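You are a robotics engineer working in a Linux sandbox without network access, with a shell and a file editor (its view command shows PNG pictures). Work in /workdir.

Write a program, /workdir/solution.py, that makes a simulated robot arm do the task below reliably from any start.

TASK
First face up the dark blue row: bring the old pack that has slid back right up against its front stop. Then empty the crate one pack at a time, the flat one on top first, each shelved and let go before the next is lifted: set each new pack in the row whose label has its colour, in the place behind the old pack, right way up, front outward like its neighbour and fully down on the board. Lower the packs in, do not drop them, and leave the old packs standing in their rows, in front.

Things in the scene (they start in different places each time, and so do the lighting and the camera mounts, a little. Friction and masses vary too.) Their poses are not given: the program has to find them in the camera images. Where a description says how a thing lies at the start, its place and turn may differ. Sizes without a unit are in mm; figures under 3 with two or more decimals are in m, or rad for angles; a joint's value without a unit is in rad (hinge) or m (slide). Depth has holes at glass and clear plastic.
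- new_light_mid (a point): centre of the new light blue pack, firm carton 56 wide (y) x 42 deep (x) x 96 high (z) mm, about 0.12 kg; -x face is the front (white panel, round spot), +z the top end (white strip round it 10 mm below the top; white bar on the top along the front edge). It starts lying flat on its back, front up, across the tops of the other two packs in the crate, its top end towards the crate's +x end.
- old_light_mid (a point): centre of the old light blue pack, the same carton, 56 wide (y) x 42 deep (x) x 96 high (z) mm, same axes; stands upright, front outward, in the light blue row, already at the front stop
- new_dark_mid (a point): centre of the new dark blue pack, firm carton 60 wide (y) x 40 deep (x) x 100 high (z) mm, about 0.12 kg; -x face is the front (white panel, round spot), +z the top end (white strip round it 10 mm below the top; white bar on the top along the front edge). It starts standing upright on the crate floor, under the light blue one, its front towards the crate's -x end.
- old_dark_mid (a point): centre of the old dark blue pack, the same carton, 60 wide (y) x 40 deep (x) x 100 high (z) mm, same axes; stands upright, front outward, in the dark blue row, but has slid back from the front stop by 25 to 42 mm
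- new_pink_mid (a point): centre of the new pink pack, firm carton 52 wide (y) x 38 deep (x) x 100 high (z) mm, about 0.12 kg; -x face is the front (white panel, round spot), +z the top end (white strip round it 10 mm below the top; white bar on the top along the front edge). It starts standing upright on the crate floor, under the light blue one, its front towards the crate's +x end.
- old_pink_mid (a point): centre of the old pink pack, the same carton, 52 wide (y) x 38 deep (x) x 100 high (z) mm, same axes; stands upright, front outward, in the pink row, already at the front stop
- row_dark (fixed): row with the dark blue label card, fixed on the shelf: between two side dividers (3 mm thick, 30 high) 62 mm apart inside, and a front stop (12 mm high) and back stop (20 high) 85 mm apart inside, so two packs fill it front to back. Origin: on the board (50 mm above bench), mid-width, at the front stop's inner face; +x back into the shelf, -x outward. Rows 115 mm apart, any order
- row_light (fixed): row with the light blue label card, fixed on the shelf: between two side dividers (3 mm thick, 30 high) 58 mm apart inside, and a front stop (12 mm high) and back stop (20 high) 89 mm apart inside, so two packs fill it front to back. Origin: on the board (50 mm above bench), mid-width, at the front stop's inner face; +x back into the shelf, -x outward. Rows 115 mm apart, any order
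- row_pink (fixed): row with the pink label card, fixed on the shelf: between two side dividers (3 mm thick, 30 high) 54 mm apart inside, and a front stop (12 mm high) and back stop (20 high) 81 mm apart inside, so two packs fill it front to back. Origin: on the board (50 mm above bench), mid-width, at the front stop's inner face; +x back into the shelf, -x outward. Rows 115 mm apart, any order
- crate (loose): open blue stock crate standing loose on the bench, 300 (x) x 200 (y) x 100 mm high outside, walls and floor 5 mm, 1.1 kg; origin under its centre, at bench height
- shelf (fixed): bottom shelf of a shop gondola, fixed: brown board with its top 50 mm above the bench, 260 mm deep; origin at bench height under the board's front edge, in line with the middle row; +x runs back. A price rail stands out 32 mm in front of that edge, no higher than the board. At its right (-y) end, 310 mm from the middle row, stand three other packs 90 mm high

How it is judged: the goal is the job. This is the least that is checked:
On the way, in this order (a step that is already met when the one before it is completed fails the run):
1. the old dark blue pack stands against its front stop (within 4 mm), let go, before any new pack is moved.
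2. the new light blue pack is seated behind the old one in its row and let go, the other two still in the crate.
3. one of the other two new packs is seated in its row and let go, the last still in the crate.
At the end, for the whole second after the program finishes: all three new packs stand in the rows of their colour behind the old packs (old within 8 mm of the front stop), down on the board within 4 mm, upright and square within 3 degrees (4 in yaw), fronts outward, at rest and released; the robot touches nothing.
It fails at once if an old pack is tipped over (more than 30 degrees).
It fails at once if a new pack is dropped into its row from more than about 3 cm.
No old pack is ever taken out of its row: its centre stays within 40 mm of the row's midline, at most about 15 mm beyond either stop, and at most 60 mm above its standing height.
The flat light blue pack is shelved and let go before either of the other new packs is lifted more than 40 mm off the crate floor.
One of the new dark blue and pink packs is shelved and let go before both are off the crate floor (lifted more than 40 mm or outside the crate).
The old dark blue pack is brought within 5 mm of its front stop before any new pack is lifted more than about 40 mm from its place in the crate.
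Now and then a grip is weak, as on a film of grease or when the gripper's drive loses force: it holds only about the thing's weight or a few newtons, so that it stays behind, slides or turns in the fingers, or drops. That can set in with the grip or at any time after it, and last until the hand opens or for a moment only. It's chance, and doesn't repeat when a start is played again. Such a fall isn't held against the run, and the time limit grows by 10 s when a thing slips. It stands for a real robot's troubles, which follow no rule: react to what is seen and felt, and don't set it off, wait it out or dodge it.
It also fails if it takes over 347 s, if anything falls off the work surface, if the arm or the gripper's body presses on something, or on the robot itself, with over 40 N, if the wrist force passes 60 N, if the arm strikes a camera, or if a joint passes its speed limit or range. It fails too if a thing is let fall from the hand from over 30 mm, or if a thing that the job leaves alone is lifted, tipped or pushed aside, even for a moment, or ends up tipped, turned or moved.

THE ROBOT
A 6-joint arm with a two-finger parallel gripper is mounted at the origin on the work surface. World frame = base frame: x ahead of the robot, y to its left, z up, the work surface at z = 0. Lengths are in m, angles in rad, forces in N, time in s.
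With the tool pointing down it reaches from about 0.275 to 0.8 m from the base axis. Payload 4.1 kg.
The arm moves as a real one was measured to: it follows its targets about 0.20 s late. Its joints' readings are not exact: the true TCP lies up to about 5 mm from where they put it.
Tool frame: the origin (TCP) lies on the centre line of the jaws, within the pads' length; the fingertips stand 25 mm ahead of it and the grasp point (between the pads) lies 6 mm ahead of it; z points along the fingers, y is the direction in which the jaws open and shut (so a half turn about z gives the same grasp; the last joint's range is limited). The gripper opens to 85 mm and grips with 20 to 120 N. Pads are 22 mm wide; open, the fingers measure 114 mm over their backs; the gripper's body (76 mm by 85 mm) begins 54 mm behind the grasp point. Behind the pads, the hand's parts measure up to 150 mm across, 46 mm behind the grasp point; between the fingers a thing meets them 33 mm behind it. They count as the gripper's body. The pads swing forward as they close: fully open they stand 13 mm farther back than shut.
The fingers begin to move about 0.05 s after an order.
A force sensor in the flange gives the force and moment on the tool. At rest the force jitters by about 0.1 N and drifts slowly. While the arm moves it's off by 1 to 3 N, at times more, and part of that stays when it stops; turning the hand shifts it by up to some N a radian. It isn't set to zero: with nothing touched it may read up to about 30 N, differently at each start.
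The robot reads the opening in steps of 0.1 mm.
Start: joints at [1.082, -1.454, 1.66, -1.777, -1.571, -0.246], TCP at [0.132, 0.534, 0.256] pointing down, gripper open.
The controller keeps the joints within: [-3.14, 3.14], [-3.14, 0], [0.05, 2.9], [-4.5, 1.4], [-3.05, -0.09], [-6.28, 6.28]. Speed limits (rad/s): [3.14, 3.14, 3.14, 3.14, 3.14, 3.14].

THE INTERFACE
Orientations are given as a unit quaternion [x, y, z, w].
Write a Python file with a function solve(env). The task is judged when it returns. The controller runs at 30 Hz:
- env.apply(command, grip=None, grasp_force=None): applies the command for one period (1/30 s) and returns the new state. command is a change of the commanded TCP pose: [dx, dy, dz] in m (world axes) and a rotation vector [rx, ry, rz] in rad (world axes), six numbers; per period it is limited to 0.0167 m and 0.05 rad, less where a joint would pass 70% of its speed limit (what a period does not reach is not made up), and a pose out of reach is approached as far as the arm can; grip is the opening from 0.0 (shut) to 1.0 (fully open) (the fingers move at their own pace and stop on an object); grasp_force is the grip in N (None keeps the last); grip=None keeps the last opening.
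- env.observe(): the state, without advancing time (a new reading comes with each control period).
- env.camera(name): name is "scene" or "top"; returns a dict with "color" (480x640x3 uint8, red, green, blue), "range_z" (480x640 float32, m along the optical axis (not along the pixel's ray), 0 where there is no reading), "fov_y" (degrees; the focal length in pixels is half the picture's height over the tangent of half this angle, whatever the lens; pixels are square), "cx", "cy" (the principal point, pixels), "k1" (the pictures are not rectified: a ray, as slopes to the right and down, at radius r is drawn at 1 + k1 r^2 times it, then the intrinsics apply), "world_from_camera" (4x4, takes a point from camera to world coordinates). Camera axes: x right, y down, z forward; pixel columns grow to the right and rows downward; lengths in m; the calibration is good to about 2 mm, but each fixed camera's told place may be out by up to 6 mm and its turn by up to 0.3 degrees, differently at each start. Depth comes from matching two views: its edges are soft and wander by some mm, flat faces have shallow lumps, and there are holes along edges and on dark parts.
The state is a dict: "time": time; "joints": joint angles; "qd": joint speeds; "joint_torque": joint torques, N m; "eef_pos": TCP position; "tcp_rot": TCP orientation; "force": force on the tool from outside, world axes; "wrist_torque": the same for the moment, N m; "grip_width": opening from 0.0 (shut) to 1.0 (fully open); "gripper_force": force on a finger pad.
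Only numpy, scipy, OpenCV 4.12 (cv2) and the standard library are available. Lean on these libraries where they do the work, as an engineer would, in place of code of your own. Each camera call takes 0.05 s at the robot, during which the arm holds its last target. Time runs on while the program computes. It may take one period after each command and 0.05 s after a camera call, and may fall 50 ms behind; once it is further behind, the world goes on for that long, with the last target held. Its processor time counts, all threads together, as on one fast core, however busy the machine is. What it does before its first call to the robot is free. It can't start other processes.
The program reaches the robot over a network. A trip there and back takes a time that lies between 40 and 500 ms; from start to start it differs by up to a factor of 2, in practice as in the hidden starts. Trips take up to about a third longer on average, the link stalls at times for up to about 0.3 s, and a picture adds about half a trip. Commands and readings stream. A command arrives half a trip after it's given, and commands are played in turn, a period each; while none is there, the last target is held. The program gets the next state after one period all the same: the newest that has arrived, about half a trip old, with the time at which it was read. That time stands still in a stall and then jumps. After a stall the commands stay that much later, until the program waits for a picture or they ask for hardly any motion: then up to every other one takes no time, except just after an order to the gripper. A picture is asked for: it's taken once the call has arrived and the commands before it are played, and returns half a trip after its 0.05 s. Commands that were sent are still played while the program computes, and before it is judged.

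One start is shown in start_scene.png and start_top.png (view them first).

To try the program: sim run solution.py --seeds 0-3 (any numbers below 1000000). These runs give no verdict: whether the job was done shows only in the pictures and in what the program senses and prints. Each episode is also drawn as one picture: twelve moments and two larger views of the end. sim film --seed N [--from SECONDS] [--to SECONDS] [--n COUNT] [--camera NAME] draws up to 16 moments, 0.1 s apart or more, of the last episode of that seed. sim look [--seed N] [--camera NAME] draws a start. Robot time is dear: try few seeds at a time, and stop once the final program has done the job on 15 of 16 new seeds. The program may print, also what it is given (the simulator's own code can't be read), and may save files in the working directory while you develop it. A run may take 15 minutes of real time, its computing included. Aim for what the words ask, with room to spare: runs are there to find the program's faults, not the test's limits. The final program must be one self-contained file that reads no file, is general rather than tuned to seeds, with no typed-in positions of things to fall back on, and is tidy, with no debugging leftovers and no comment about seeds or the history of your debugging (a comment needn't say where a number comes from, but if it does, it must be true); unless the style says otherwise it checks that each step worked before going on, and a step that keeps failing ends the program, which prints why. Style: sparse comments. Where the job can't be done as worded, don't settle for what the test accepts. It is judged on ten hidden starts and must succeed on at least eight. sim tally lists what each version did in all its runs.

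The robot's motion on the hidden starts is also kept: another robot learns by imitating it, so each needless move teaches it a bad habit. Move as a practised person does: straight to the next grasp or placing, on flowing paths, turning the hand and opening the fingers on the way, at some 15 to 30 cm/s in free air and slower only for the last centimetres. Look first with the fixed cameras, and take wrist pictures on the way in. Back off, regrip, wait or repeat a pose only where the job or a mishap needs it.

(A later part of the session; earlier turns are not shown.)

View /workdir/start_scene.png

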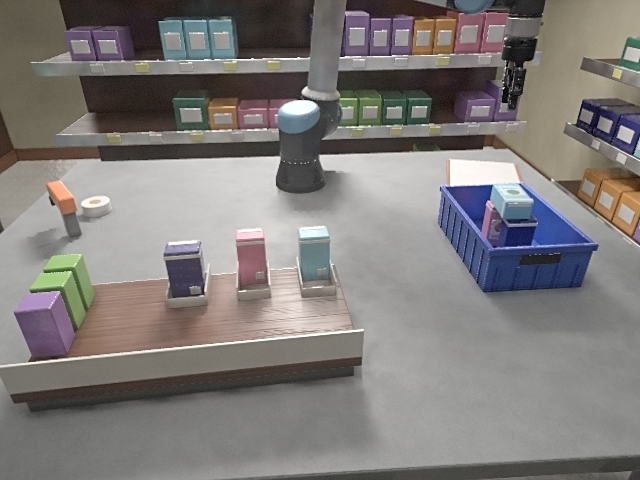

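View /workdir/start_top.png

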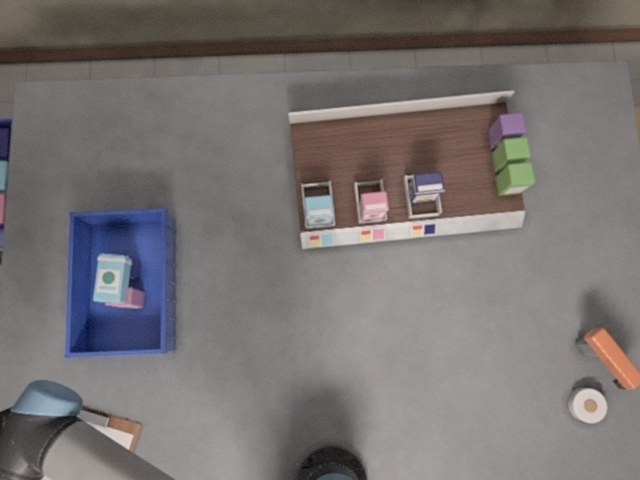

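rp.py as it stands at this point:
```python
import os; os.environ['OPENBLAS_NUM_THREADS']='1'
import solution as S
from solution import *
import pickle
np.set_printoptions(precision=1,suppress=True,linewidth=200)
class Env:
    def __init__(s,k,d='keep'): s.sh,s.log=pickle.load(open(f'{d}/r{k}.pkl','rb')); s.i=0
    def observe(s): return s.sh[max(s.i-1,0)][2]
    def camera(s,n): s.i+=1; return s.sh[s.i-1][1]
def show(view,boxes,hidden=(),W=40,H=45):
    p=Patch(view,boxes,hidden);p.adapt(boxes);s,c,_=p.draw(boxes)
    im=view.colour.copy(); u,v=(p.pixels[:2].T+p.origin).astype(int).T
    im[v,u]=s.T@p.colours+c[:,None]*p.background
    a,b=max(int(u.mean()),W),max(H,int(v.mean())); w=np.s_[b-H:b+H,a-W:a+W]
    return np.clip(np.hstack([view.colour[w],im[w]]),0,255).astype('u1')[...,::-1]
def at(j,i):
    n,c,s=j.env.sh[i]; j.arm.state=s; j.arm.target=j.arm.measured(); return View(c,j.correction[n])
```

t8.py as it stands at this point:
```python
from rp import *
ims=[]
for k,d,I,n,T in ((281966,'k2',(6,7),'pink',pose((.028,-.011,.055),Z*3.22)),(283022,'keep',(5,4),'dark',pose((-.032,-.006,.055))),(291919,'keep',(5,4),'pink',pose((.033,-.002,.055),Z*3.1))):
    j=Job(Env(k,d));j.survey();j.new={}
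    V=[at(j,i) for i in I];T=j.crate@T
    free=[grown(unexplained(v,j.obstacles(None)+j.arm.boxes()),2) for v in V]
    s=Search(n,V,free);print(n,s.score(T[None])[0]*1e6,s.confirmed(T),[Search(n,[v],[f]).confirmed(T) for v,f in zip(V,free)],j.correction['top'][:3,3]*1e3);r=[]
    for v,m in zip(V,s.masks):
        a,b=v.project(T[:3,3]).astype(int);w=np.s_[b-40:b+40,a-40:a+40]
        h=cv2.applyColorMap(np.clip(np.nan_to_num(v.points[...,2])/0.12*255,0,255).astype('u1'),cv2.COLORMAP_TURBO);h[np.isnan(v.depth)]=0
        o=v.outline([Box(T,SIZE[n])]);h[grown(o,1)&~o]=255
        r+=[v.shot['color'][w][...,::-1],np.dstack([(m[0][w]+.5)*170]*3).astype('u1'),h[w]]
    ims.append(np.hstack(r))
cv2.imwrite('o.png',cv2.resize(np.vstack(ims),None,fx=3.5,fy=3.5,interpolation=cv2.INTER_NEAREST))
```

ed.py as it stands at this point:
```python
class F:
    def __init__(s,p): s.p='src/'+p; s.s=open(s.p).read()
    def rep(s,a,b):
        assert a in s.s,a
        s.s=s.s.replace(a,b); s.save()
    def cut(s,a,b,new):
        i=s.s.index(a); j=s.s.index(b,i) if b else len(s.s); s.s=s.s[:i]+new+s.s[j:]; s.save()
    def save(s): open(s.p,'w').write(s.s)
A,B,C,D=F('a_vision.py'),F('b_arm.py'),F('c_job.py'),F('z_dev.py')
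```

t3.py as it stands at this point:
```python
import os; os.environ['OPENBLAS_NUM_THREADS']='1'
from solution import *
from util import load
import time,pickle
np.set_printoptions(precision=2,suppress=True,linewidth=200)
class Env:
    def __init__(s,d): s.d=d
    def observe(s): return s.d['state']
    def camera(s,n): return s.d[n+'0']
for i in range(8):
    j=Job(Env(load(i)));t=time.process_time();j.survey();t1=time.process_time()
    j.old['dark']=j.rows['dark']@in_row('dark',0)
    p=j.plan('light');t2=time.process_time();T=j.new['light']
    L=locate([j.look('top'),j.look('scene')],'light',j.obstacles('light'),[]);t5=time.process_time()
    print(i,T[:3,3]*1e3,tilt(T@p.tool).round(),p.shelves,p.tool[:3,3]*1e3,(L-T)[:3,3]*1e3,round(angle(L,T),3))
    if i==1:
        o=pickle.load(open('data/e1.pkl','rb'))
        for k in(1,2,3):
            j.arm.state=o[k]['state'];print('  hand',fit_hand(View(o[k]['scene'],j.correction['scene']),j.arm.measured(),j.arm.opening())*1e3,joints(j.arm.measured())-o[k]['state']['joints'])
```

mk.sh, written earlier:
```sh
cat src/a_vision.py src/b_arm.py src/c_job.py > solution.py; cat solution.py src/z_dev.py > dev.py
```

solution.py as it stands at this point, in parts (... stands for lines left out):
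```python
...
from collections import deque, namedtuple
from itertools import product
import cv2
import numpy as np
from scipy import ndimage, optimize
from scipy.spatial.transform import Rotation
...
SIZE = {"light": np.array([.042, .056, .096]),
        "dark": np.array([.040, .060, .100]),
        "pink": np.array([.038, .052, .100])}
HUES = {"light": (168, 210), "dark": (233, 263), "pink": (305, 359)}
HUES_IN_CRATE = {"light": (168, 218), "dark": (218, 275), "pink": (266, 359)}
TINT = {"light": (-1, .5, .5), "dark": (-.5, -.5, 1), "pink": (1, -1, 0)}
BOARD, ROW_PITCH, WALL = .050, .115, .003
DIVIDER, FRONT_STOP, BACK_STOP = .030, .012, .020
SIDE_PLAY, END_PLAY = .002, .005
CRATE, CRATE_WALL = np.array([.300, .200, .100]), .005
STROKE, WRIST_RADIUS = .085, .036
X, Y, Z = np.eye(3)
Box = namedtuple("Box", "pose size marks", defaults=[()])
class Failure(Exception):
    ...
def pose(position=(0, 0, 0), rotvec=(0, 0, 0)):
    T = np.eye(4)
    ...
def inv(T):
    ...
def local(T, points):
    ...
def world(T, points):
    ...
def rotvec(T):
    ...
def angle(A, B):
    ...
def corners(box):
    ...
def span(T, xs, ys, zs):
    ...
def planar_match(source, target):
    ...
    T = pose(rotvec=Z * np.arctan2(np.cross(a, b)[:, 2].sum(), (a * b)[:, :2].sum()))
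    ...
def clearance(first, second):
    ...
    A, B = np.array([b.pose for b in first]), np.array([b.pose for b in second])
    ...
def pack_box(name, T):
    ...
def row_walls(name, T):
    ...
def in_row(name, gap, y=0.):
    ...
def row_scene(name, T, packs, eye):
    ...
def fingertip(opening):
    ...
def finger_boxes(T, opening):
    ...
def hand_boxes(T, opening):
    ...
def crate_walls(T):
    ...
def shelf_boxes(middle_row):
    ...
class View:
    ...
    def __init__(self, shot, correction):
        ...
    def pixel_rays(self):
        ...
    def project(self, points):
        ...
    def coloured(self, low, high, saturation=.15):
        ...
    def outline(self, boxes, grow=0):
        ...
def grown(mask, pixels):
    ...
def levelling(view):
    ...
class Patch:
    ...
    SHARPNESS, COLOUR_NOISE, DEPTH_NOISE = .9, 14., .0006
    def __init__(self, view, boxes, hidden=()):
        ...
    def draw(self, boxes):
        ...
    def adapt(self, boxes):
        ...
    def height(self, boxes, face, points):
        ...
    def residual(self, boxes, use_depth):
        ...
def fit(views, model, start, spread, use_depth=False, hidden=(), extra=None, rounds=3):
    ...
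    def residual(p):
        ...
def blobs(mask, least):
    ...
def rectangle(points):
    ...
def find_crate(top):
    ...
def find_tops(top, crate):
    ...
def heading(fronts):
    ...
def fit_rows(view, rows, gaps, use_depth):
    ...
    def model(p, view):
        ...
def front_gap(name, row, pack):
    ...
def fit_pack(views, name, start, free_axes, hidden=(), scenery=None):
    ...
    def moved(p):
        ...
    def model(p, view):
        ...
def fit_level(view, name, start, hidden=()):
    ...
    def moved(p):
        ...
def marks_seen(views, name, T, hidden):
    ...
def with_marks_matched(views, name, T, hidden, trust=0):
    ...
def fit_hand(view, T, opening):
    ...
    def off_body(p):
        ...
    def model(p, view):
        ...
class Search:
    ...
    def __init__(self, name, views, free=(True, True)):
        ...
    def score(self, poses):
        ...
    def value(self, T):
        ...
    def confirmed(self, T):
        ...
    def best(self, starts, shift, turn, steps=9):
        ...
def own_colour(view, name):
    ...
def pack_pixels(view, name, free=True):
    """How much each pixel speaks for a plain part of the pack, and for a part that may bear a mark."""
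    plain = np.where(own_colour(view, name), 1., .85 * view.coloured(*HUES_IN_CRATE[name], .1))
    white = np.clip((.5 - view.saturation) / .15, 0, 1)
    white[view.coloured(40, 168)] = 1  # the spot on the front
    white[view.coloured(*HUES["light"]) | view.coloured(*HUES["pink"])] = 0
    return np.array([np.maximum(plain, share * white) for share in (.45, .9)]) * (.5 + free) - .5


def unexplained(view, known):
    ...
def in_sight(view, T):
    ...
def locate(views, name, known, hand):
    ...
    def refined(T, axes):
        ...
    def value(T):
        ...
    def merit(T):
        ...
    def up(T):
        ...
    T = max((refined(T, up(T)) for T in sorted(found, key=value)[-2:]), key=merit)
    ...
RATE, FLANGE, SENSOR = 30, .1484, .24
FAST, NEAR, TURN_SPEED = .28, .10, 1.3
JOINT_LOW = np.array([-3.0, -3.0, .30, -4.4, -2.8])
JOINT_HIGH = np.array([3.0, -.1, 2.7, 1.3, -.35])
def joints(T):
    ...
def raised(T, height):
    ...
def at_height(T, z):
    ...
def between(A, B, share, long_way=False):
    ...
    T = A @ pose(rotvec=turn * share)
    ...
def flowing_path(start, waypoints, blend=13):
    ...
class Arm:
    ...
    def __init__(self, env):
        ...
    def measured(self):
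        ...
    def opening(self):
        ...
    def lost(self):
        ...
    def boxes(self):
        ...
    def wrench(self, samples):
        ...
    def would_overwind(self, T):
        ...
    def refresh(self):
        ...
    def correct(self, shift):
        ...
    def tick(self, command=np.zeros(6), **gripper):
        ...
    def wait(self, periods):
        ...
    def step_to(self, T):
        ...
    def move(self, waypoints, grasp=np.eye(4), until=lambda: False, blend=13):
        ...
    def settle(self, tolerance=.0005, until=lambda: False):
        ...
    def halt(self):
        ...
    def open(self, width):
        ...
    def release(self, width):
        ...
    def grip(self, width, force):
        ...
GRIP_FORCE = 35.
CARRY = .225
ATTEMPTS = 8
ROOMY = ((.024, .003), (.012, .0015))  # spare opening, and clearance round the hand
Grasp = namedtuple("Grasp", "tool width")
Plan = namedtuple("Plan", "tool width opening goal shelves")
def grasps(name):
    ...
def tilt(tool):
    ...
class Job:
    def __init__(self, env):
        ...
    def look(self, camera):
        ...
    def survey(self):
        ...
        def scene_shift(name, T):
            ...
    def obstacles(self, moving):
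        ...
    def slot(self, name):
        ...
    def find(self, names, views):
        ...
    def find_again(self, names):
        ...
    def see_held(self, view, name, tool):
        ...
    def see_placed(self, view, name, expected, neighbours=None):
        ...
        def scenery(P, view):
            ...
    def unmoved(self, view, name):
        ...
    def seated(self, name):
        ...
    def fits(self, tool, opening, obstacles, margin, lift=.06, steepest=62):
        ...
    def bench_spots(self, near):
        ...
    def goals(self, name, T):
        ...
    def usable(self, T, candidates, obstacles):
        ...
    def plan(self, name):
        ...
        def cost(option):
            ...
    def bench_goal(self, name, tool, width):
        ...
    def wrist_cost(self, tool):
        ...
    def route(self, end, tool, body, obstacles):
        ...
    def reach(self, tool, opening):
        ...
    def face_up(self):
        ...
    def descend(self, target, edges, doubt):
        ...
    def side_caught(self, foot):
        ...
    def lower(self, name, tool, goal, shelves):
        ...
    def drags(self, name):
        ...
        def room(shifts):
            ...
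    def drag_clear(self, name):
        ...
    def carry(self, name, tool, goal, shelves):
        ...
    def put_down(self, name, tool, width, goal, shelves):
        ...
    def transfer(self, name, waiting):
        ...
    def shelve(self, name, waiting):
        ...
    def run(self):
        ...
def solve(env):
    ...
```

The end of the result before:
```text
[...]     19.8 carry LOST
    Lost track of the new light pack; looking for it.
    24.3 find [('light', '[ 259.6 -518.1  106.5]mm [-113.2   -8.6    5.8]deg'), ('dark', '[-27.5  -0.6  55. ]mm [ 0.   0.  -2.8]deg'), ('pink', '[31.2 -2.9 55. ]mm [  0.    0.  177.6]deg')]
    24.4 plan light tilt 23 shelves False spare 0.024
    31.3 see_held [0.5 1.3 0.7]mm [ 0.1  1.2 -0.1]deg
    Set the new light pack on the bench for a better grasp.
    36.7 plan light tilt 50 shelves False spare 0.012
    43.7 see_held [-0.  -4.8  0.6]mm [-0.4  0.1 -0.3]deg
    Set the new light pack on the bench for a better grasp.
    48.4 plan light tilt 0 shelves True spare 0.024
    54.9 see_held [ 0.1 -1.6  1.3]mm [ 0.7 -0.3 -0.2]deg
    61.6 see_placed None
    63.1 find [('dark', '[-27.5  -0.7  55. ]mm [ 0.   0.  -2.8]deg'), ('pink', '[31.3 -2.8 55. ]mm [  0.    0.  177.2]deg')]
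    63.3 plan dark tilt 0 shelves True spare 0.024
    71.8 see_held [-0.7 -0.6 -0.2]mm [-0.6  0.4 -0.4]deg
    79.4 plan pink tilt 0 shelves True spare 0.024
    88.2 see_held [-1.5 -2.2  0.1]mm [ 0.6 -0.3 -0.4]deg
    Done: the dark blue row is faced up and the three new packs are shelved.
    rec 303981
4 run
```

```bash
cd /workdir; cat > t8.py <<'E'
from rp import *
j=Job(Env(315539,'k6'));j.survey();j.new={};n='pink';T=j.crate@pose((-.030,.002,.055),Z*3.12)
V=[at(j,4),at(j,5)];j.find(['light'],V)
fr=[unexplained(v,j.obstacles(None)+j.arm.boxes()) for v in V];free=[grown(f,2) for f in fr]
s=Search(n,V,free);print(s.value(T)*1e6,s.confirmed(T),marks_seen(V,n,T,[]));r=[]
ob=Search.best
def b(s,*a):
    P=ob(s,*a);print(local(j.crate,P[:3,3])*1e3,P[2,:3],s.value(P)*1e6);return P
Search.best=b
L=locate(V,n,j.obstacles(None),j.arm.boxes());print(s.value(L)*1e6,marks_seen(V,n,L,[]))
for v,m,f in zip(V,s.masks,fr):
    a,b=v.project(T[:3,3]).astype(int);w=np.s_[b-50:b+50,a-50:a+50]
    r+=[v.shot['color'][w][...,::-1],np.dstack([(m[0][w]+.5)*170]*3).astype('u1')]
cv2.imwrite('o.png',cv2.resize(np.hstack(r),None,fx=3.5,fy=3.5,interpolation=cv2.INTER_NEAREST))
E
python3 t8.py
```

View /workdir/o.png

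```text
2399.6308817598024 0.3739474656989198 106.51562544740602
[-24.5   4.6  54.5] [0. 0. 1.] 2939.8730126309924
[-3.1 -2.9 78. ] [-0.  1.  0.] 2661.134933900286
[ 3.   3.8 85. ] [-1.  0.  0.] 3155.9409252682
[-27.7  -1.4  53.7] [0. 0. 1.] 2514.077075049109
[-23.    3.5  54.4] [ 0. -0.  1.] 3010.9868902416683
[-3.1 -2.9 78. ] [-0.  1.  0.] 2661.134933900286
[ 3.4  4.2 84.3] [-1. -0.  0.] 3276.0234355826815
[-26.4   3.3  53.5] [ 0.1 -0.   1. ] 3000.1165921934694
[ 3.4  4.2 84.3] [-1. -0.  0.] 3276.0234355826815
[-3.  -2.8 77.3] [-0.  1.  0.] 2524.519487656836
2678.151024550582 566.7941045192956
```

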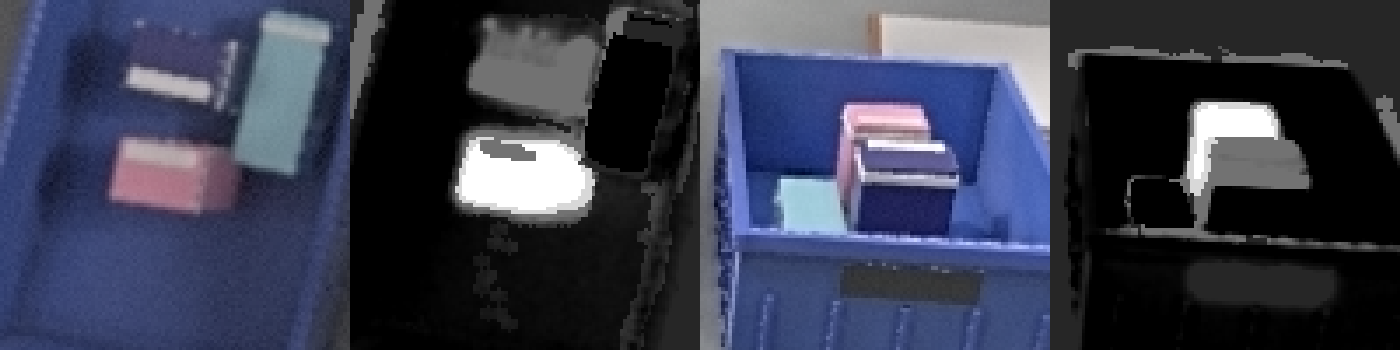

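```bash
cd /workdir; python3 - <<'E'
from ed import *
A.rep('''view.coloured(*HUES["pink"])] = 0
''','''view.coloured(*HUES["pink"])] = 0
    white[view.coloured(*HUES["dark"], .2) & (view.value < .45)] = 0
''')
E
sh mk.sh; python3 t9.py keep/*.pkl k3/*.pkl k4/*.pkl k6/*.pkl data/r*.pkl | cut -d'|' -f1,3- | cut -c1-130; python3 t3.py | grep -v hand | cut -c55-; cat src/c_job.py; awk 'length>120' solution.py | wc -l
```

```text
keep/r283022.pkl 5 1.1s | dark [-33  -6  55] [ 0  0 -1] 0.47 | pink [28 -5 55] [   0    0 -177] 0.43
keep/r291919.pkl 5 1.1s | dark [-32  -2  55] [0 0 1] 0.53 | pink [28 -2 55] [  0   0 178] 0.36
keep/r293395.pkl 5 1.2s | dark [-31   6  55] [0 0 0] 0.57 | pink [26  5 55] [   0    0 -177] 0.54
keep/r306425.pkl 5 1.1s | dark [-26  -7  55] [ 0  0 -2] 0.62 | pink [34  8 55] [   0    0 -178] 0.53
k3/r281966.pkl 8 1.2s | dark [-33  10  55] [ 0  0 -1] 0.48 | pink [ 27 -10  55] [   0    0 -177] 0.36
k3/r281966.pkl 9 1.2s | dark [-33  10  55] [ 0  0 -1] 0.51 | pink [ 27 -10  55] [   0    0 -177] 0.34
k3/r281966.pkl 11 1.2s | dark [-34   9  55] [0 0 1] 0.51 | pink [ 27 -10  55] [   0    0 -177] 0.33
k4/r278762.pkl 6 1.1s | dark [-28  -7  55] [ 0  0 -4] 0.48 | pink [35 -8 55] [   0    0 -176] 0.52
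k4/r278762.pkl 9 1.2s | dark [ 341 -435  100] [0 0 8] 0.63 | pink [35 -7 55] [   0    0 -176] 0.50
k4/r291919.pkl 6 1.1s | dark [-32  -2  55] [0 0 1] 0.53 | pink [28 -2 55] [  0   0 177] 0.39
k4/r291919.pkl 9 1.1s | dark [ 188 -343  100] [ 0  0 -4] 0.65 | pink [28 -2 55] [  0   0 177] 0.38
k4/r292332.pkl 6 1.1s | dark [34 -7 55] [ 0  0 -5] 0.57 | pink [-31  -4  55] [  0   0 179] 0.36
k4/r292332.pkl 9 1.1s | dark [ 242 -449  100] [0 0 2] 0.61 | pink [-31  -4  55] [  0   0 179] 0.47
k4/r313919.pkl 6 1.1s | dark [-33 -11  55] [ 0  0 -1] 0.59 | pink [31  5 55] [   0    0 -175] 0.57
k4/r313919.pkl 9 1.1s | dark [ 347 -318  100] [ 0  0 14] 0.68 | pink [31  5 55] [   0    0 -176] 0.61
k4/r318772.pkl 6 1.2s | dark [29  2 55] [ 0  0 -2] 0.62 | pink [-36  -8  55] [   0    0 -177] 0.38
k4/r318772.pkl 9 1.0s | dark [ 183 -392  100] [ 0  0 -7] 0.68 | pink [-36  -8  55] [   0    0 -177] 0.39
k4/r319086.pkl 6 1.1s | dark [29 10 55] [0 0 2] 0.57 | pink [-30  -3  55] [  0   0 179] 0.42
k4/r319086.pkl 9 1.1s | dark [ 201 -430  100] [0 0 0] 0.55 | pink [-30  -3  55] [  0   0 179] 0.50
k6/r292876.pkl 4 1.1s | dark [32  6 55] [0 0 3] 0.62 | pink [-32 -10  55] [  0   0 179] 0.49
k6/r314340.pkl 4 1.0s | dark [28  0 55] [0 0 3] 0.57 | pink [-33   1  55] [   0    0 -179] 0.41
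k6/r314340.pkl 12 1.1s | dark [28  0 55] [0 0 3] 0.64 | pink [-33   1  55] [   0    0 -178] 0.32
k6/r315539.pkl 4 1.1s | dark [36  7 55] [0 0 0] 0.54 | pink [-28   1  55] [   0    0 -177] 0.38
k6/r315539.pkl 6 1.0s | dark [30 30 55] [ 0  0 12] 0.60 | pink [-28   1  55] [   0    0 -177] 0.52
k6/r315539.pkl 8 1.1s | dark [30 30 55] [ 0  0 12] 0.63 | pink [-28   1  55] [   0    0 -177] 0.50
k6/r319978.pkl 4 1.1s | dark [-35   5  55] [ 0  0 -1] 0.47 | pink [27  4 55] [   0    0 -179] 0.49
k6/r319978.pkl 6 1.1s | dark [-35   6  55] [ 0  0 -1] 0.56 | pink [13 38 55] [   0    0 -134] 0.44
data/r286468.pkl 6 1.0s | dark [32  3 55] [ 0  0 -3] 0.59 | pink [-27   5  55] [  0   0 176] 0.26
data/r286468.pkl 8 1.1s | dark [ 180 -366  106] [ -3 -64  -5] 0.79 | pink [-27   5  55] [  0   0 176] 0.50
data/r303981.pkl 5 1.1s | dark [-27   0  55] [ 0  0 -3] 0.52 | pink [31 -2 55] [  0   0 178] 0.52
data/r303981.pkl 13 1.1s | dark [-27   0  55] [ 0  0 -3] 0.49 | pink [31 -2 55] [  0   0 177] 0.48
data/r304712.pkl 6 1.2s | dark [31  3 55] [ 0  0 -3] 0.64 | pink [-30  -2  55] [   0    0 -178] 0.49
data/r313805.pkl 6 1.1s | dark [32  0 55] [ 0  0 -3] 0.56 | pink [-30  -1  55] [  0   0 175] 0.21
data/r313805.pkl 10 1.3s | dark [ 284 -485  100] [  0   0 -11] 0.59 | pink [431 -63  19] [ 66  71 -66] 0.80
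 [0.09 0.01 0.03] 0.001
] [-0.18  1.11 -0.07] 0.0
 [ 0.59 -0.32  0.14] 0.003
 [ 0.24  0.09 -0.11] 0.001
 [ 0.25 -0.4  -0.11] 0.007
 [-0.09 -0.19  2.14] 0.004
 [ 0.06  0.06 -0.16] 0.001
 [ 0.03  0.45 -0.48] 0.005


# ---------------------------------------------------------------- the job

GRIP_FORCE = 35.
CARRY = .225
ATTEMPTS = 8
ROOMY = ((.024, .003), (.012, .0015))  # spare opening, and clearance round the hand

Grasp = namedtuple("Grasp", "tool width")
Plan = namedtuple("Plan", "tool width opening goal shelves")


def grasps(name):
    """Tool poses in the pack's frame, all the way round both ways that the jaws can span it."""
    half, found = SIZE[name] / 2, []
    for (jaw, across), inset, degrees in product(((Y, X), (X, Y)), (0, .009), range(-175, 181, 5)):
        s, c = np.sin(np.radians(degrees)), np.cos(np.radians(degrees))
        slant = min(abs(degrees), 180 - abs(degrees))
        if inset and not (20 <= slant <= 50 or slant == 90):
            continue
        bite = -.005 if inset and slant == 90 else .017 if slant > 10 else .015
        out = abs(s) * (half @ across) + abs(c) * half[2] - bite
        if slant <= 50:
            along = min((out - inset * abs(s)) / abs(c), half[2] - .003)
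        else:
            along = (half[2] - .008) * (90 - slant) / 40
        aside = (out - along * abs(c)) / s if slant else 0.
        T = pose(across * aside + Z * along * np.sign(c))
        inward = -(across * s + Z * c)
        T[:3, :3] = np.c_[np.cross(jaw, inward), jaw, inward]
        for shift in (0, .025, -.025) if slant == 90 else (0,):
            found.append(Grasp(pose(Z * shift) @ T, SIZE[name] @ jaw))
    return found


def tilt(tool):
    return np.degrees(np.arccos(np.clip(-tool[2, 2], -1, 1)))


class Job:
    def __init__(self, env):
        self.env, self.arm = env, Arm(env)
        self.correction, self.rows, self.old, self.new = {}, {}, {}, {}

    def look(self, camera):
        view = View(self.env.camera(camera), self.correction[camera])
        self.arm.refresh()
        return view

    def survey(self):
        """Find the rows, the crate and the packs in sight, and register the cameras to each other."""
        views = []
        for camera in ("top", "scene"):
            shot = self.env.camera(camera)
            self.correction[camera] = levelling(View(shot, np.eye(4)))
            views.append(View(shot, self.correction[camera]))
        top, scene = views
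        crate = find_crate(top)
        tops, flat = find_tops(top, crate)

        def scene_shift(name, T):
            seen = Search(name, [scene]).best([T], .008, 0, 5)
            return pose((seen - T)[:3, 3] * (1, 1, 0))

        fronts = [tops[name] - X * SIZE[name][0] / 2 for name in ("pink", "light")]
        base = pose((*fronts[0][:2], BOARD), heading(fronts))
        rows, gaps = {}, {}
        for name in SIZE:
            x, y, _ = local(base, tops[name])
            rows[name], gaps[name] = base @ pose(Y * ROW_PITCH * round(y / ROW_PITCH)), x - SIZE[name][0] / 2
        rows, gaps = fit_rows(top, rows, gaps, False)
        shifted = {name: scene_shift(name, row @ in_row(name, gaps[name])) @ row for name, row in rows.items()}
        self.rows, gaps = fit_rows(scene, shifted, gaps, True)
        self.old = {name: row @ in_row(name, gaps[name]) for name, row in self.rows.items()}
        pairs = [(rows[name][:3, 3], self.rows[name][:3, 3]) for name in SIZE]

        flat = fit_level(top, "light", flat)
        seen = fit_pack([scene], "light", scene_shift("light", flat) @ flat, [])
        match = planar_match(*np.array(pairs + [(flat[:3, 3], seen[:3, 3])] * 3).swapaxes(0, 1))
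        self.correction["top"] = match @ self.correction["top"]
        self.new["light"] = between(match @ flat, seen, .5)
        self.crate, self.first_view = match @ crate, scene
        middle = sorted(self.rows.values(), key=lambda T: T[1, 3])[1]
        self.fixtures = shelf_boxes(middle) + crate_walls(self.crate) + [span(np.eye(4), (-1, 1), (-1, 1), (-.1, 0))]
        self.fixtures += [wall for name, row in self.rows.items() for wall in row_walls(name, row)]

    def obstacles(self, moving):
        packs = list(self.old.items()) + [(name, T) for name, T in self.new.items() if name != moving]
        return self.fixtures + [Box(T, SIZE[name]) for name, T in packs]

    def slot(self, name):
        """The new pack's place: close behind the old one, which gives way, while the back stop does not."""
        gap = np.clip(front_gap(name, self.rows[name], self.old[name]), -.003, .0025)
        return self.rows[name] @ in_row(name, .7 * gap + SIZE[name][0] + .0003)

    # ------------------------------------------------------------ looking

    def find(self, names, views):
        """Locate loose packs, the dark one last as its colour is the nearest to the crate's."""
        for name in names:
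            self.new.pop(name, None)
        for name in sorted(names, key=["light", "pink", "dark"].index):
            T = locate(views, name, self.obstacles(name), self.arm.boxes())
            if T is not None:
                self.new[name] = T

    def find_again(self, names):
        """After a mishap, move the arm out of the top camera's way and look for the loose packs."""
        arm = self.arm
        azimuth = np.arctan2(arm.target[1, 3], arm.target[0, 3])
        for aside in (azimuth - .5, azimuth + .8):
            T = pose(rotvec=np.cross(arm.target[:3, 2], -Z)) @ arm.target
            T[:3, 3] = .42 * np.cos(aside), .42 * np.sin(aside), .26
            arm.move([(at_height(arm.target, max(arm.target[2, 3], CARRY)), FAST), (T, FAST)])
            arm.open(STROKE)
            top = self.look("top")
            self.find(names, [top, self.look("scene")])
            if names[0] in self.new and in_sight(top, self.new[names[0]]):
                break
        if names[0] not in self.new:
            raise Failure(f"the new {names[0]} pack is nowhere to be seen")

    def see_held(self, view, name, tool):
        """Pose of the pack in the hand, which may have slid or turned there, or None."""
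        expected, fingers = self.arm.target @ inv(tool), self.arm.boxes()[:6]
        jaw = abs(tool[:3, 1]).round()
        search = Search(name, [view])
        T = search.best([expected], .004, 0, 4)
        pivot = pose(tool[:3, 3])
        starts = [expected @ pivot @ pose(rotvec=jaw * a) @ inv(pivot) for a in np.arange(-1.6, 1.61, .1)]
        turned = search.best(starts + [T], .008 - .006 * jaw, .12 * jaw, 7)
        if search.confirmed(turned) > search.confirmed(T) + .04:
            T = turned
        if search.confirmed(T) < .45 or own_colour(view, name)[view.outline([Box(T, SIZE[name])])].mean() < .2:
            return None
        T = fit_pack([view], name, with_marks_matched([view], name, T, fingers, 150), np.eye(3), fingers)
        turn = rotvec(inv(expected) @ T)
        if abs(turn @ jaw) < .045 and np.linalg.norm(turn) < .2:
            # small pitch and yaw readings are mostly noise; a real yaw also holds the jaws apart
            skewed = self.arm.opening() > SIZE[name] @ jaw - .0004
            roll = 1 - jaw - Z
            start = expected @ pose(local(expected, T[:3, 3]), turn * (roll + .3 * jaw + (.9 if skewed else .2) * Z))
            T = fit_pack([view], name, start, roll, fingers)
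        return T

    def see_placed(self, view, name, expected, neighbours=None):
        """Pose of a pack just let go, on the bench or in its row with `neighbours`; None if it is not there."""
        def scenery(P, view):
            if neighbours is None:
                return [pack_box(name, P)]
            return row_scene(name, self.rows[name], neighbours + [P], view.eye)

        fingers = self.arm.boxes()[:6]
        search = Search(name, [view])
        T = fit_pack([view], name, search.best(expected, (.003, .001, .002), 0, 4), [], fingers, scenery)
        leaning = fit_pack([view], name, T, T[:2, :3], fingers, scenery)
        return T if search.confirmed(T) > .25 and angle(T, leaning) < .08 else None

    def unmoved(self, view, name):
        seen = self.see_placed(view, name, [self.new[name]]) if name in self.new else None
        return seen is not None and np.linalg.norm((seen - self.new[name])[:3, 3]) < .005

    def seated(self, name):
        if name not in self.new:
            return False
        slot, T = self.slot(name), self.new[name]
        return np.all(abs(local(slot, T[:3, 3])) < (.006, .004, .0035)) and angle(slot, T) < .07

    # ------------------------------------------------------------ planning

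    def fits(self, tool, opening, obstacles, margin, lift=.06, steepest=62):
        if tilt(tool) > steepest or any(joints(raised(tool, h)) is None for h in (0, lift)):
            return False
        return all(clearance(hand_boxes(raised(tool, h), opening), obstacles) > margin for h in (0, .03, .06))

    def bench_spots(self, near):
        """Bare places on the bench, in sight of the scene camera, the handiest first."""
        view, spots = self.first_view, []
        patch = np.array(list(product(np.linspace(-.07, .07, 6), np.linspace(-.07, .07, 6), [0])))
        for radius, azimuth in product(np.arange(.36, .74, .04), np.arange(-.8, 1.2, .08)):
            spot = radius * np.array([np.cos(azimuth), np.sin(azimuth), 0])
            u, v = view.project(spot + patch).round().astype(int).T
            if u.min() >= 0 and u.max() < view.depth.shape[1] and np.mean(abs(view.points[v, u, 2]) < .01) > .93:
                if all(np.linalg.norm(spot - other) > .07 for other in spots):
                    spots.append(spot)
        return sorted(spots, key=lambda spot: np.linalg.norm(spot - near) + 2 * abs(np.linalg.norm(spot) - .5))[:4]

    def goals(self, name, T):
        """Where to take a pack, best first: its row, or else the bench, for a better grasp from there."""
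        yield self.slot(name), True
        obstacles = [box for box in self.obstacles(name) if box.pose[2, 3] > 0]
        spots = self.bench_spots(T[:3, 3])
        lying = [pose(rotvec=Y * np.pi / 2) @ pose(rotvec=Z * k * np.pi / 2) for k in range(4)]
        for restings, yaws in (([np.eye(4)], (0, 1, -1, 2, -2, 3, -3, 4)), (lying, (0, 2, -2, 4))):
            for spot, yaw, resting in product(spots, yaws, restings):
                goal = pose(spot + Z * (abs(resting[2, :3]) @ SIZE[name] / 2), Z * yaw * np.pi / 4) @ resting
                if clearance([Box(goal, SIZE[name])], obstacles) > .025:
                    yield goal, False

    def usable(self, T, candidates, obstacles):
        """The grasps that fit on a pack at T, each with the widest spare opening that does."""
        found = []
        for grasp in candidates:
            for spare, margin in ROOMY:
                if (self.fits(T @ grasp.tool, grasp.width + spare, obstacles, margin)
                        and clearance(finger_boxes(T @ grasp.tool, grasp.width), obstacles) > .002):
                    found.append((grasp, spare))
                    break
        return found

    def plan(self, name):
        """The most upright grasp that suits both where the pack is and its best goal, or None."""
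        def cost(option):
            (tool, _), spare = option
            return round(tilt(T @ tool) ** 2 + (1.6 if shelves else 1.) * tilt(goal @ tool) ** 2 - 1e5 * spare)

        T, obstacles = self.new[name], self.obstacles(name)
        options = self.usable(T, grasps(name), obstacles)
        for goal, shelves in self.goals(name, T) if options else ():
            for (tool, width), spare in sorted(options, key=cost):
                if self.fits(goal @ tool, width + .002, obstacles, .0015):
                    tool = min((tool, tool @ pose(rotvec=Z * np.pi)), key=lambda P: self.wrist_cost(T @ P))
                    return Plan(tool, width, width + spare, goal, shelves)
        return None

    def bench_goal(self, name, tool, width):
        """Where a pack that has shifted in the fingers can be put down."""
        obstacles = self.obstacles(name)
        for goal, shelves in self.goals(name, self.arm.target):
            if (not shelves and self.wrist_cost(goal @ tool) < 2.6
                    and self.fits(goal @ tool, width + .02, obstacles, 0.)):
                return goal
        raise Failure(f"there is nowhere to put down the new {name} pack")

    def wrist_cost(self, tool):
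        turn = angle(self.arm.target, tool)
        return 2 * np.pi - turn if self.arm.would_overwind(tool) else turn

    def route(self, end, tool, body, obstacles):
        """Waypoints up, across and down, as round as reach and clearance allow."""
        start, long_way = self.arm.target @ inv(tool), self.arm.would_overwind(end @ tool)
        share = min(.07 / max(np.linalg.norm((end - start)[:2, 3]), 1e-6), .35)
        best, most = None, -.004
        for height, rise in product(CARRY + np.array([0, .03, .07, -.05, -.1]), (.04, .07, .10, .13, .16, .3)):
            out, back = (at_height(T, max(T[2, 3], min(T[2, 3] + rise, height))) for T in (start, end))
            across = [at_height(between(start, end, s, long_way), height) for s in (share, .5, 1 - share)]
            way = [(T, FAST) for T in (out, *across, back)]
            path = flowing_path(start, way + [(end, FAST)])[::3]
            if any(joints(T @ tool) is None for T in path):
                continue
            gap = min((clearance(body(T), obstacles) for T in path
                       if all(np.linalg.norm((T - P)[:2, 3]) + .05 * angle(T, P) > .002 for P in (start, end))),
                      default=1.)
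            if gap > .006:
                return way
            if gap > most:
                best, most = way, gap
        if best is None:
            raise Failure("there is no free way for the hand")
        return best

    # ------------------------------------------------------------ moving

    def reach(self, tool, opening):
        """Bring the open hand round a pack, opening further once clear of the last one."""
        arm = self.arm
        way = self.route(tool, np.eye(4), lambda T: hand_boxes(T, opening), self.obstacles(None))
        path = flowing_path(arm.target, way + [(raised(tool, .025), FAST), (tool, NEAR)])
        for i, T in enumerate(path):
            arm.step_to(T)
            if i == min(15, len(path) // 3):
                arm.open(opening)

    def face_up(self):
        arm, name = self.arm, "dark"
        row, width = self.rows[name], SIZE[name][1]
        tool = pose(Z * (SIZE[name][2] / 2 - .015), X * np.pi)
        above = raised(self.old[name] @ tool, .06)
        arm.move([(above, FAST)], blend=19)
        arm.settle(.004)
        arm.correct(fit_hand(self.look("scene"), arm.target, arm.opening()))
        for _ in range(ATTEMPTS):
            start = self.old[name]
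            goal = start @ pose(-X * (front_gap(name, row, start) + .001))
            arm.move([(start @ tool, NEAR)])
            arm.wait(7)
            if arm.grip(width, GRIP_FORCE):
                arm.move([(raised(start, .002), .03), (raised(goal, .002) @ pose(X * .004), .06),
                          (raised(goal, .001), .02), (goal, .02)], tool, blend=7)
                arm.wait(10)
            arm.release(width + .02)
            slide = [between(start, goal, share) for share in np.linspace(0, 1, 9)]
            seen = self.see_placed(self.look("scene"), name, slide, [])
            if seen is None:
                seen = self.see_placed(self.look("scene"), name, slide, [])
            if seen is None:
                raise Failure("the old dark pack is no longer standing in its row")
            gap = front_gap(name, row, seen)
            self.old[name] = row @ in_row(name, gap)
            if gap < .0025:
                return
            print(f"The old dark pack is still {gap * 1000:.0f} mm from its stop; moving it again.")
        raise Failure("the old dark pack does not come up to its front stop")

    def descend(self, target, edges, doubt):
        """Go straight down towards a tool pose until something is met, and return the height left.

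        The readings come late and the arm is stiff, so near an edge (a range of heights) and within
        `doubt` of the target the command leads the last reading by only a few millimetres: fewer
        near the base, where the arm is stiffest.
        """
        arm, speed = self.arm, 0.
        lead = np.clip(.009 * target[:2, 3] @ target[:2, 3], .0018, .004)
        rest = arm.wrench(3)[2]
        for _ in range(20 * RATE):
            height = (arm.measured() - target)[2, 3]
            low = height < doubt + .003
            if arm.lost() or height < -doubt / 2 or arm.wrench(2 if low else 5)[2] - rest > (4.5 if low else 7.):
                break
            limits = [min(height, top) - lead for bottom, top in edges if height > bottom]
            limit = max(limits + [min(height - .6 * lead, doubt)])
            speed = min(speed + .01, .05, 7 * max((arm.target - target)[2, 3] - limit, 0))
            arm.step_to(raised(arm.target, -speed / RATE))
        arm.halt()
        return height

    def side_caught(self, foot):
        """Lift off the edge that the pack's foot is on, and tell from the moment which side it was."""
        arm = self.arm
        lever = world(arm.target, -Z * SENSOR) - foot[:3, 3]
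        arm.move([(raised(arm.target, .002), NEAR)], blend=3)
        arm.wait(6)
        arm.settle(.0007)
        loaded = np.mean(sorted(arm.wrenches, key=lambda wrench: wrench[2])[-6:], 0)
        force, moment = np.split(loaded - arm.wrench(3), 2)
        return np.sign((moment + np.cross(lever, force)) @ foot[:3, 0])

    def lower(self, name, tool, goal, shelves):
        """Set the held pack down on its goal, stepping off any edge it meets. True once it is down."""
        arm = self.arm
        if not shelves:
            arm.move([(raised(goal, .006), NEAR)], tool, arm.lost, 7)
            return self.descend(goal @ tool, [], .004) < .01 and not arm.lost()
        edges = [(DIVIDER - .0023, DIVIDER + .003), (BACK_STOP - .002, BACK_STOP + .001)]
        arm.move([(raised(goal, SIZE[name][2] - .015) @ pose(X * .008), .15),
                  (raised(goal, DIVIDER + .02), .15), (raised(goal, DIVIDER + .002), .08)], tool, arm.lost, 7)
        for nudge in (.0014, .0011, .0008, .0012, .0006, .001):
            height = self.descend(goal @ tool, edges, .0007)
            if arm.lost() or not .008 < height < DIVIDER + .004:
                return height < .008 and not arm.lost()
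            print(f"The new {name} pack touched an edge of its row; stepping off it.")
            side = self.side_caught(raised(goal, height - SIZE[name][2] / 2))
            goal = goal @ pose(-Y * nudge * side if height > (DIVIDER + BACK_STOP) / 2 else -X * .002)
            arm.move([(raised(goal, height + .002), .02)], tool, blend=3)
            edges.append((height - .0015, height))
        return False

    def drags(self, name):
        """Ways to slide a fallen pack, in one or two legs along its sides, to where it can be grasped."""
        T, obstacles = self.new[name], self.obstacles(name)
        along = T[:3, np.argmin(abs(T[2, :3]))] * (1, 1, 0)
        from_above = [grasp for grasp in grasps(name) if tilt(T @ grasp.tool) < 3]

        def room(shifts):
            return clearance([Box(pose(shift + Z * .01) @ T, SIZE[name]) for shift in shifts], solid)

        # as a last resort it may push the other packs in the crate aside
        unyielding = [box for box in obstacles if np.any(abs(local(self.crate, box.pose[:3, 3]))[:2] > (.135, .085))]
        choices = (obstacles, obstacles), (unyielding, obstacles), (unyielding, unyielding)
        grid = sorted(product(np.arange(-8, 9) * .015, repeat=2), key=lambda legs: np.abs(legs).sum())[5:]
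        for (solid, in_way), (a, b) in product(choices, grid):
            legs = along * a, np.cross(Z, along) * b
            end, least = sum(legs), min(room([0 * Z]), .003) - .0015
            for corner in legs:
                if (room(np.r_[np.linspace(0 * Z, corner, 6), np.linspace(corner, end, 6)]) > least
                        and all(self.usable(pose(end * share) @ T, from_above, in_way) for share in (.85, 1))):
                    yield corner, end

    def drag_clear(self, name):
        """Slide a pack that cannot be grasped where it lies, with the shut fingertips on top of it."""
        arm, T, obstacles = self.arm, self.new[name], self.obstacles(name)
        top = T[:3, 3] + Z * (np.min(SIZE[name] / 2 / (abs(T[2, :3]) + 1e-6)) + fingertip(0))
        x, y, _ = T[:3, np.argmin(abs(T[2, :3]))]
        presses = [pose(top, Z * (np.arctan2(y, x) + k * np.pi / 2)) @ pose(X * aside, X * np.pi)
                   for k in range(4) for aside in (0, .009, -.009)]
        for shifts in self.drags(name):
            for press in sorted(presses, key=lambda P: round(self.wrist_cost(P), 1)):
                if all(self.fits(pose(shift) @ press, 0, obstacles, .003) for shift in (0 * Z, *shifts)):
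                    self.reach(raised(press, .008), 0)
                    self.descend(press, [], .006)
                    rest = arm.wrench(RATE)
                    way = [(pose(shift - Z * .0003) @ arm.target, .015) for shift in (0 * Z, *shifts)]
                    if arm.move(way, until=lambda: np.linalg.norm((arm.wrench(2) - rest)[:3]) > 30):
                        arm.halt()
                    arm.move([(raised(arm.target, .02), NEAR)], blend=5)
                    return
        raise Failure(f"there is no room to grasp the new {name} pack")

    def carry(self, name, tool, goal, shelves):
        """Take the held pack to just above its goal."""
        arm, start = self.arm, self.arm.target @ inv(tool)
        hover = at_height(goal @ pose(X * .012), CARRY) if shelves else raised(goal, .05)
        if np.linalg.norm((hover - start)[:2, 3]) < .06 and angle(start, hover) < .3:
            way = [(at_height(start, (start[2, 3] + hover[2, 3]) / 2), .15)]
        else:
            way = [(raised(start, .008), NEAR)] + self.route(
                hover, tool, lambda T: hand_boxes(T @ tool, arm.opening()) + [Box(T, SIZE[name])],
                self.obstacles(name))
        if not arm.move(way + [(hover, FAST)], tool, arm.lost):
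            arm.settle(.004, arm.lost)

    def put_down(self, name, tool, width, goal, shelves):
        """Carry the held pack to its goal, see how it sits in the hand, and lower it.

        Returns the goal used (the bench if the pack has shifted too far), or None if it got away.
        """
        arm = self.arm
        for _ in range(ATTEMPTS):
            self.carry(name, tool, goal, shelves)
            if arm.lost():
                return None
            held = self.see_held(self.look("scene"), name, tool)
            if arm.lost() or held is None and arm.state["gripper_force"] < 5:
                return None
            if held is not None:
                tool = inv(held) @ arm.target
            if shelves and held is None or not self.fits(goal @ tool, width, self.obstacles(name), -.003, .03, 70):
                goal, shelves = self.bench_goal(name, tool, width), False
            elif angle(arm.target, goal @ tool) < .15 and self.lower(name, tool, goal, shelves):
                return goal, shelves
        raise Failure(f"something keeps the new {name} pack from going down")

    def transfer(self, name, waiting):
        """Pick the pack and set it down once. Its pose is forgotten unless it is then seen there."""
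        arm, plan = self.arm, self.plan(name)
        if plan is None:
            self.drag_clear(name)
            del self.new[name]
            return
        tool, width, opening, goal, shelves = plan
        self.reach(self.new[name] @ tool, opening)
        del self.new[name]
        arm.wait(7)
        if not arm.grip(width, GRIP_FORCE):
            arm.release(opening)
            return
        placed = self.put_down(name, tool, width, goal, shelves)
        if placed is None:
            return
        goal, shelves = placed
        if not shelves:
            print(f"Set the new {name} pack on the bench for a better grasp.")
        arm.release(width + .02)
        view = self.look("scene")
        seen = self.see_placed(view, name, [goal], [self.old[name]] if shelves else None)
        if seen is not None:
            self.new[name] = seen
        if self.seated(name) and not all(self.unmoved(view, other) for other in waiting):
            self.find(waiting, [self.look("top"), view])

    def shelve(self, name, waiting):
        for _ in range(ATTEMPTS):
            if name not in self.new:
                print(f"Lost track of the new {name} pack; looking for it.")
                self.find_again([name] + waiting)
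            if not self.seated(name):
                self.transfer(name, waiting)
            if self.seated(name):
                return
        raise Failure(f"the new {name} pack could not be seated")

    def run(self):
        self.survey()
        self.face_up()
        order = ["light", "dark", "pink"]
        for i, name in enumerate(order):
            self.shelve(name, order[i + 1:])
        self.arm.move([(raised(self.arm.target, .07), .2)])
        self.arm.settle(.02)
        view = self.look("scene")
        for name in order:
            if self.see_placed(view, name, [self.new[name]], [self.old[name]]) is None:
                raise Failure(f"the new {name} pack no longer stands in its row")


def solve(env):
    try:
        Job(env).run()
    except Failure as failure:
        print("Stopped:", failure)
    else:
        print("Done: the dark blue row is faced up and the three new packs are shelved.")
0
```

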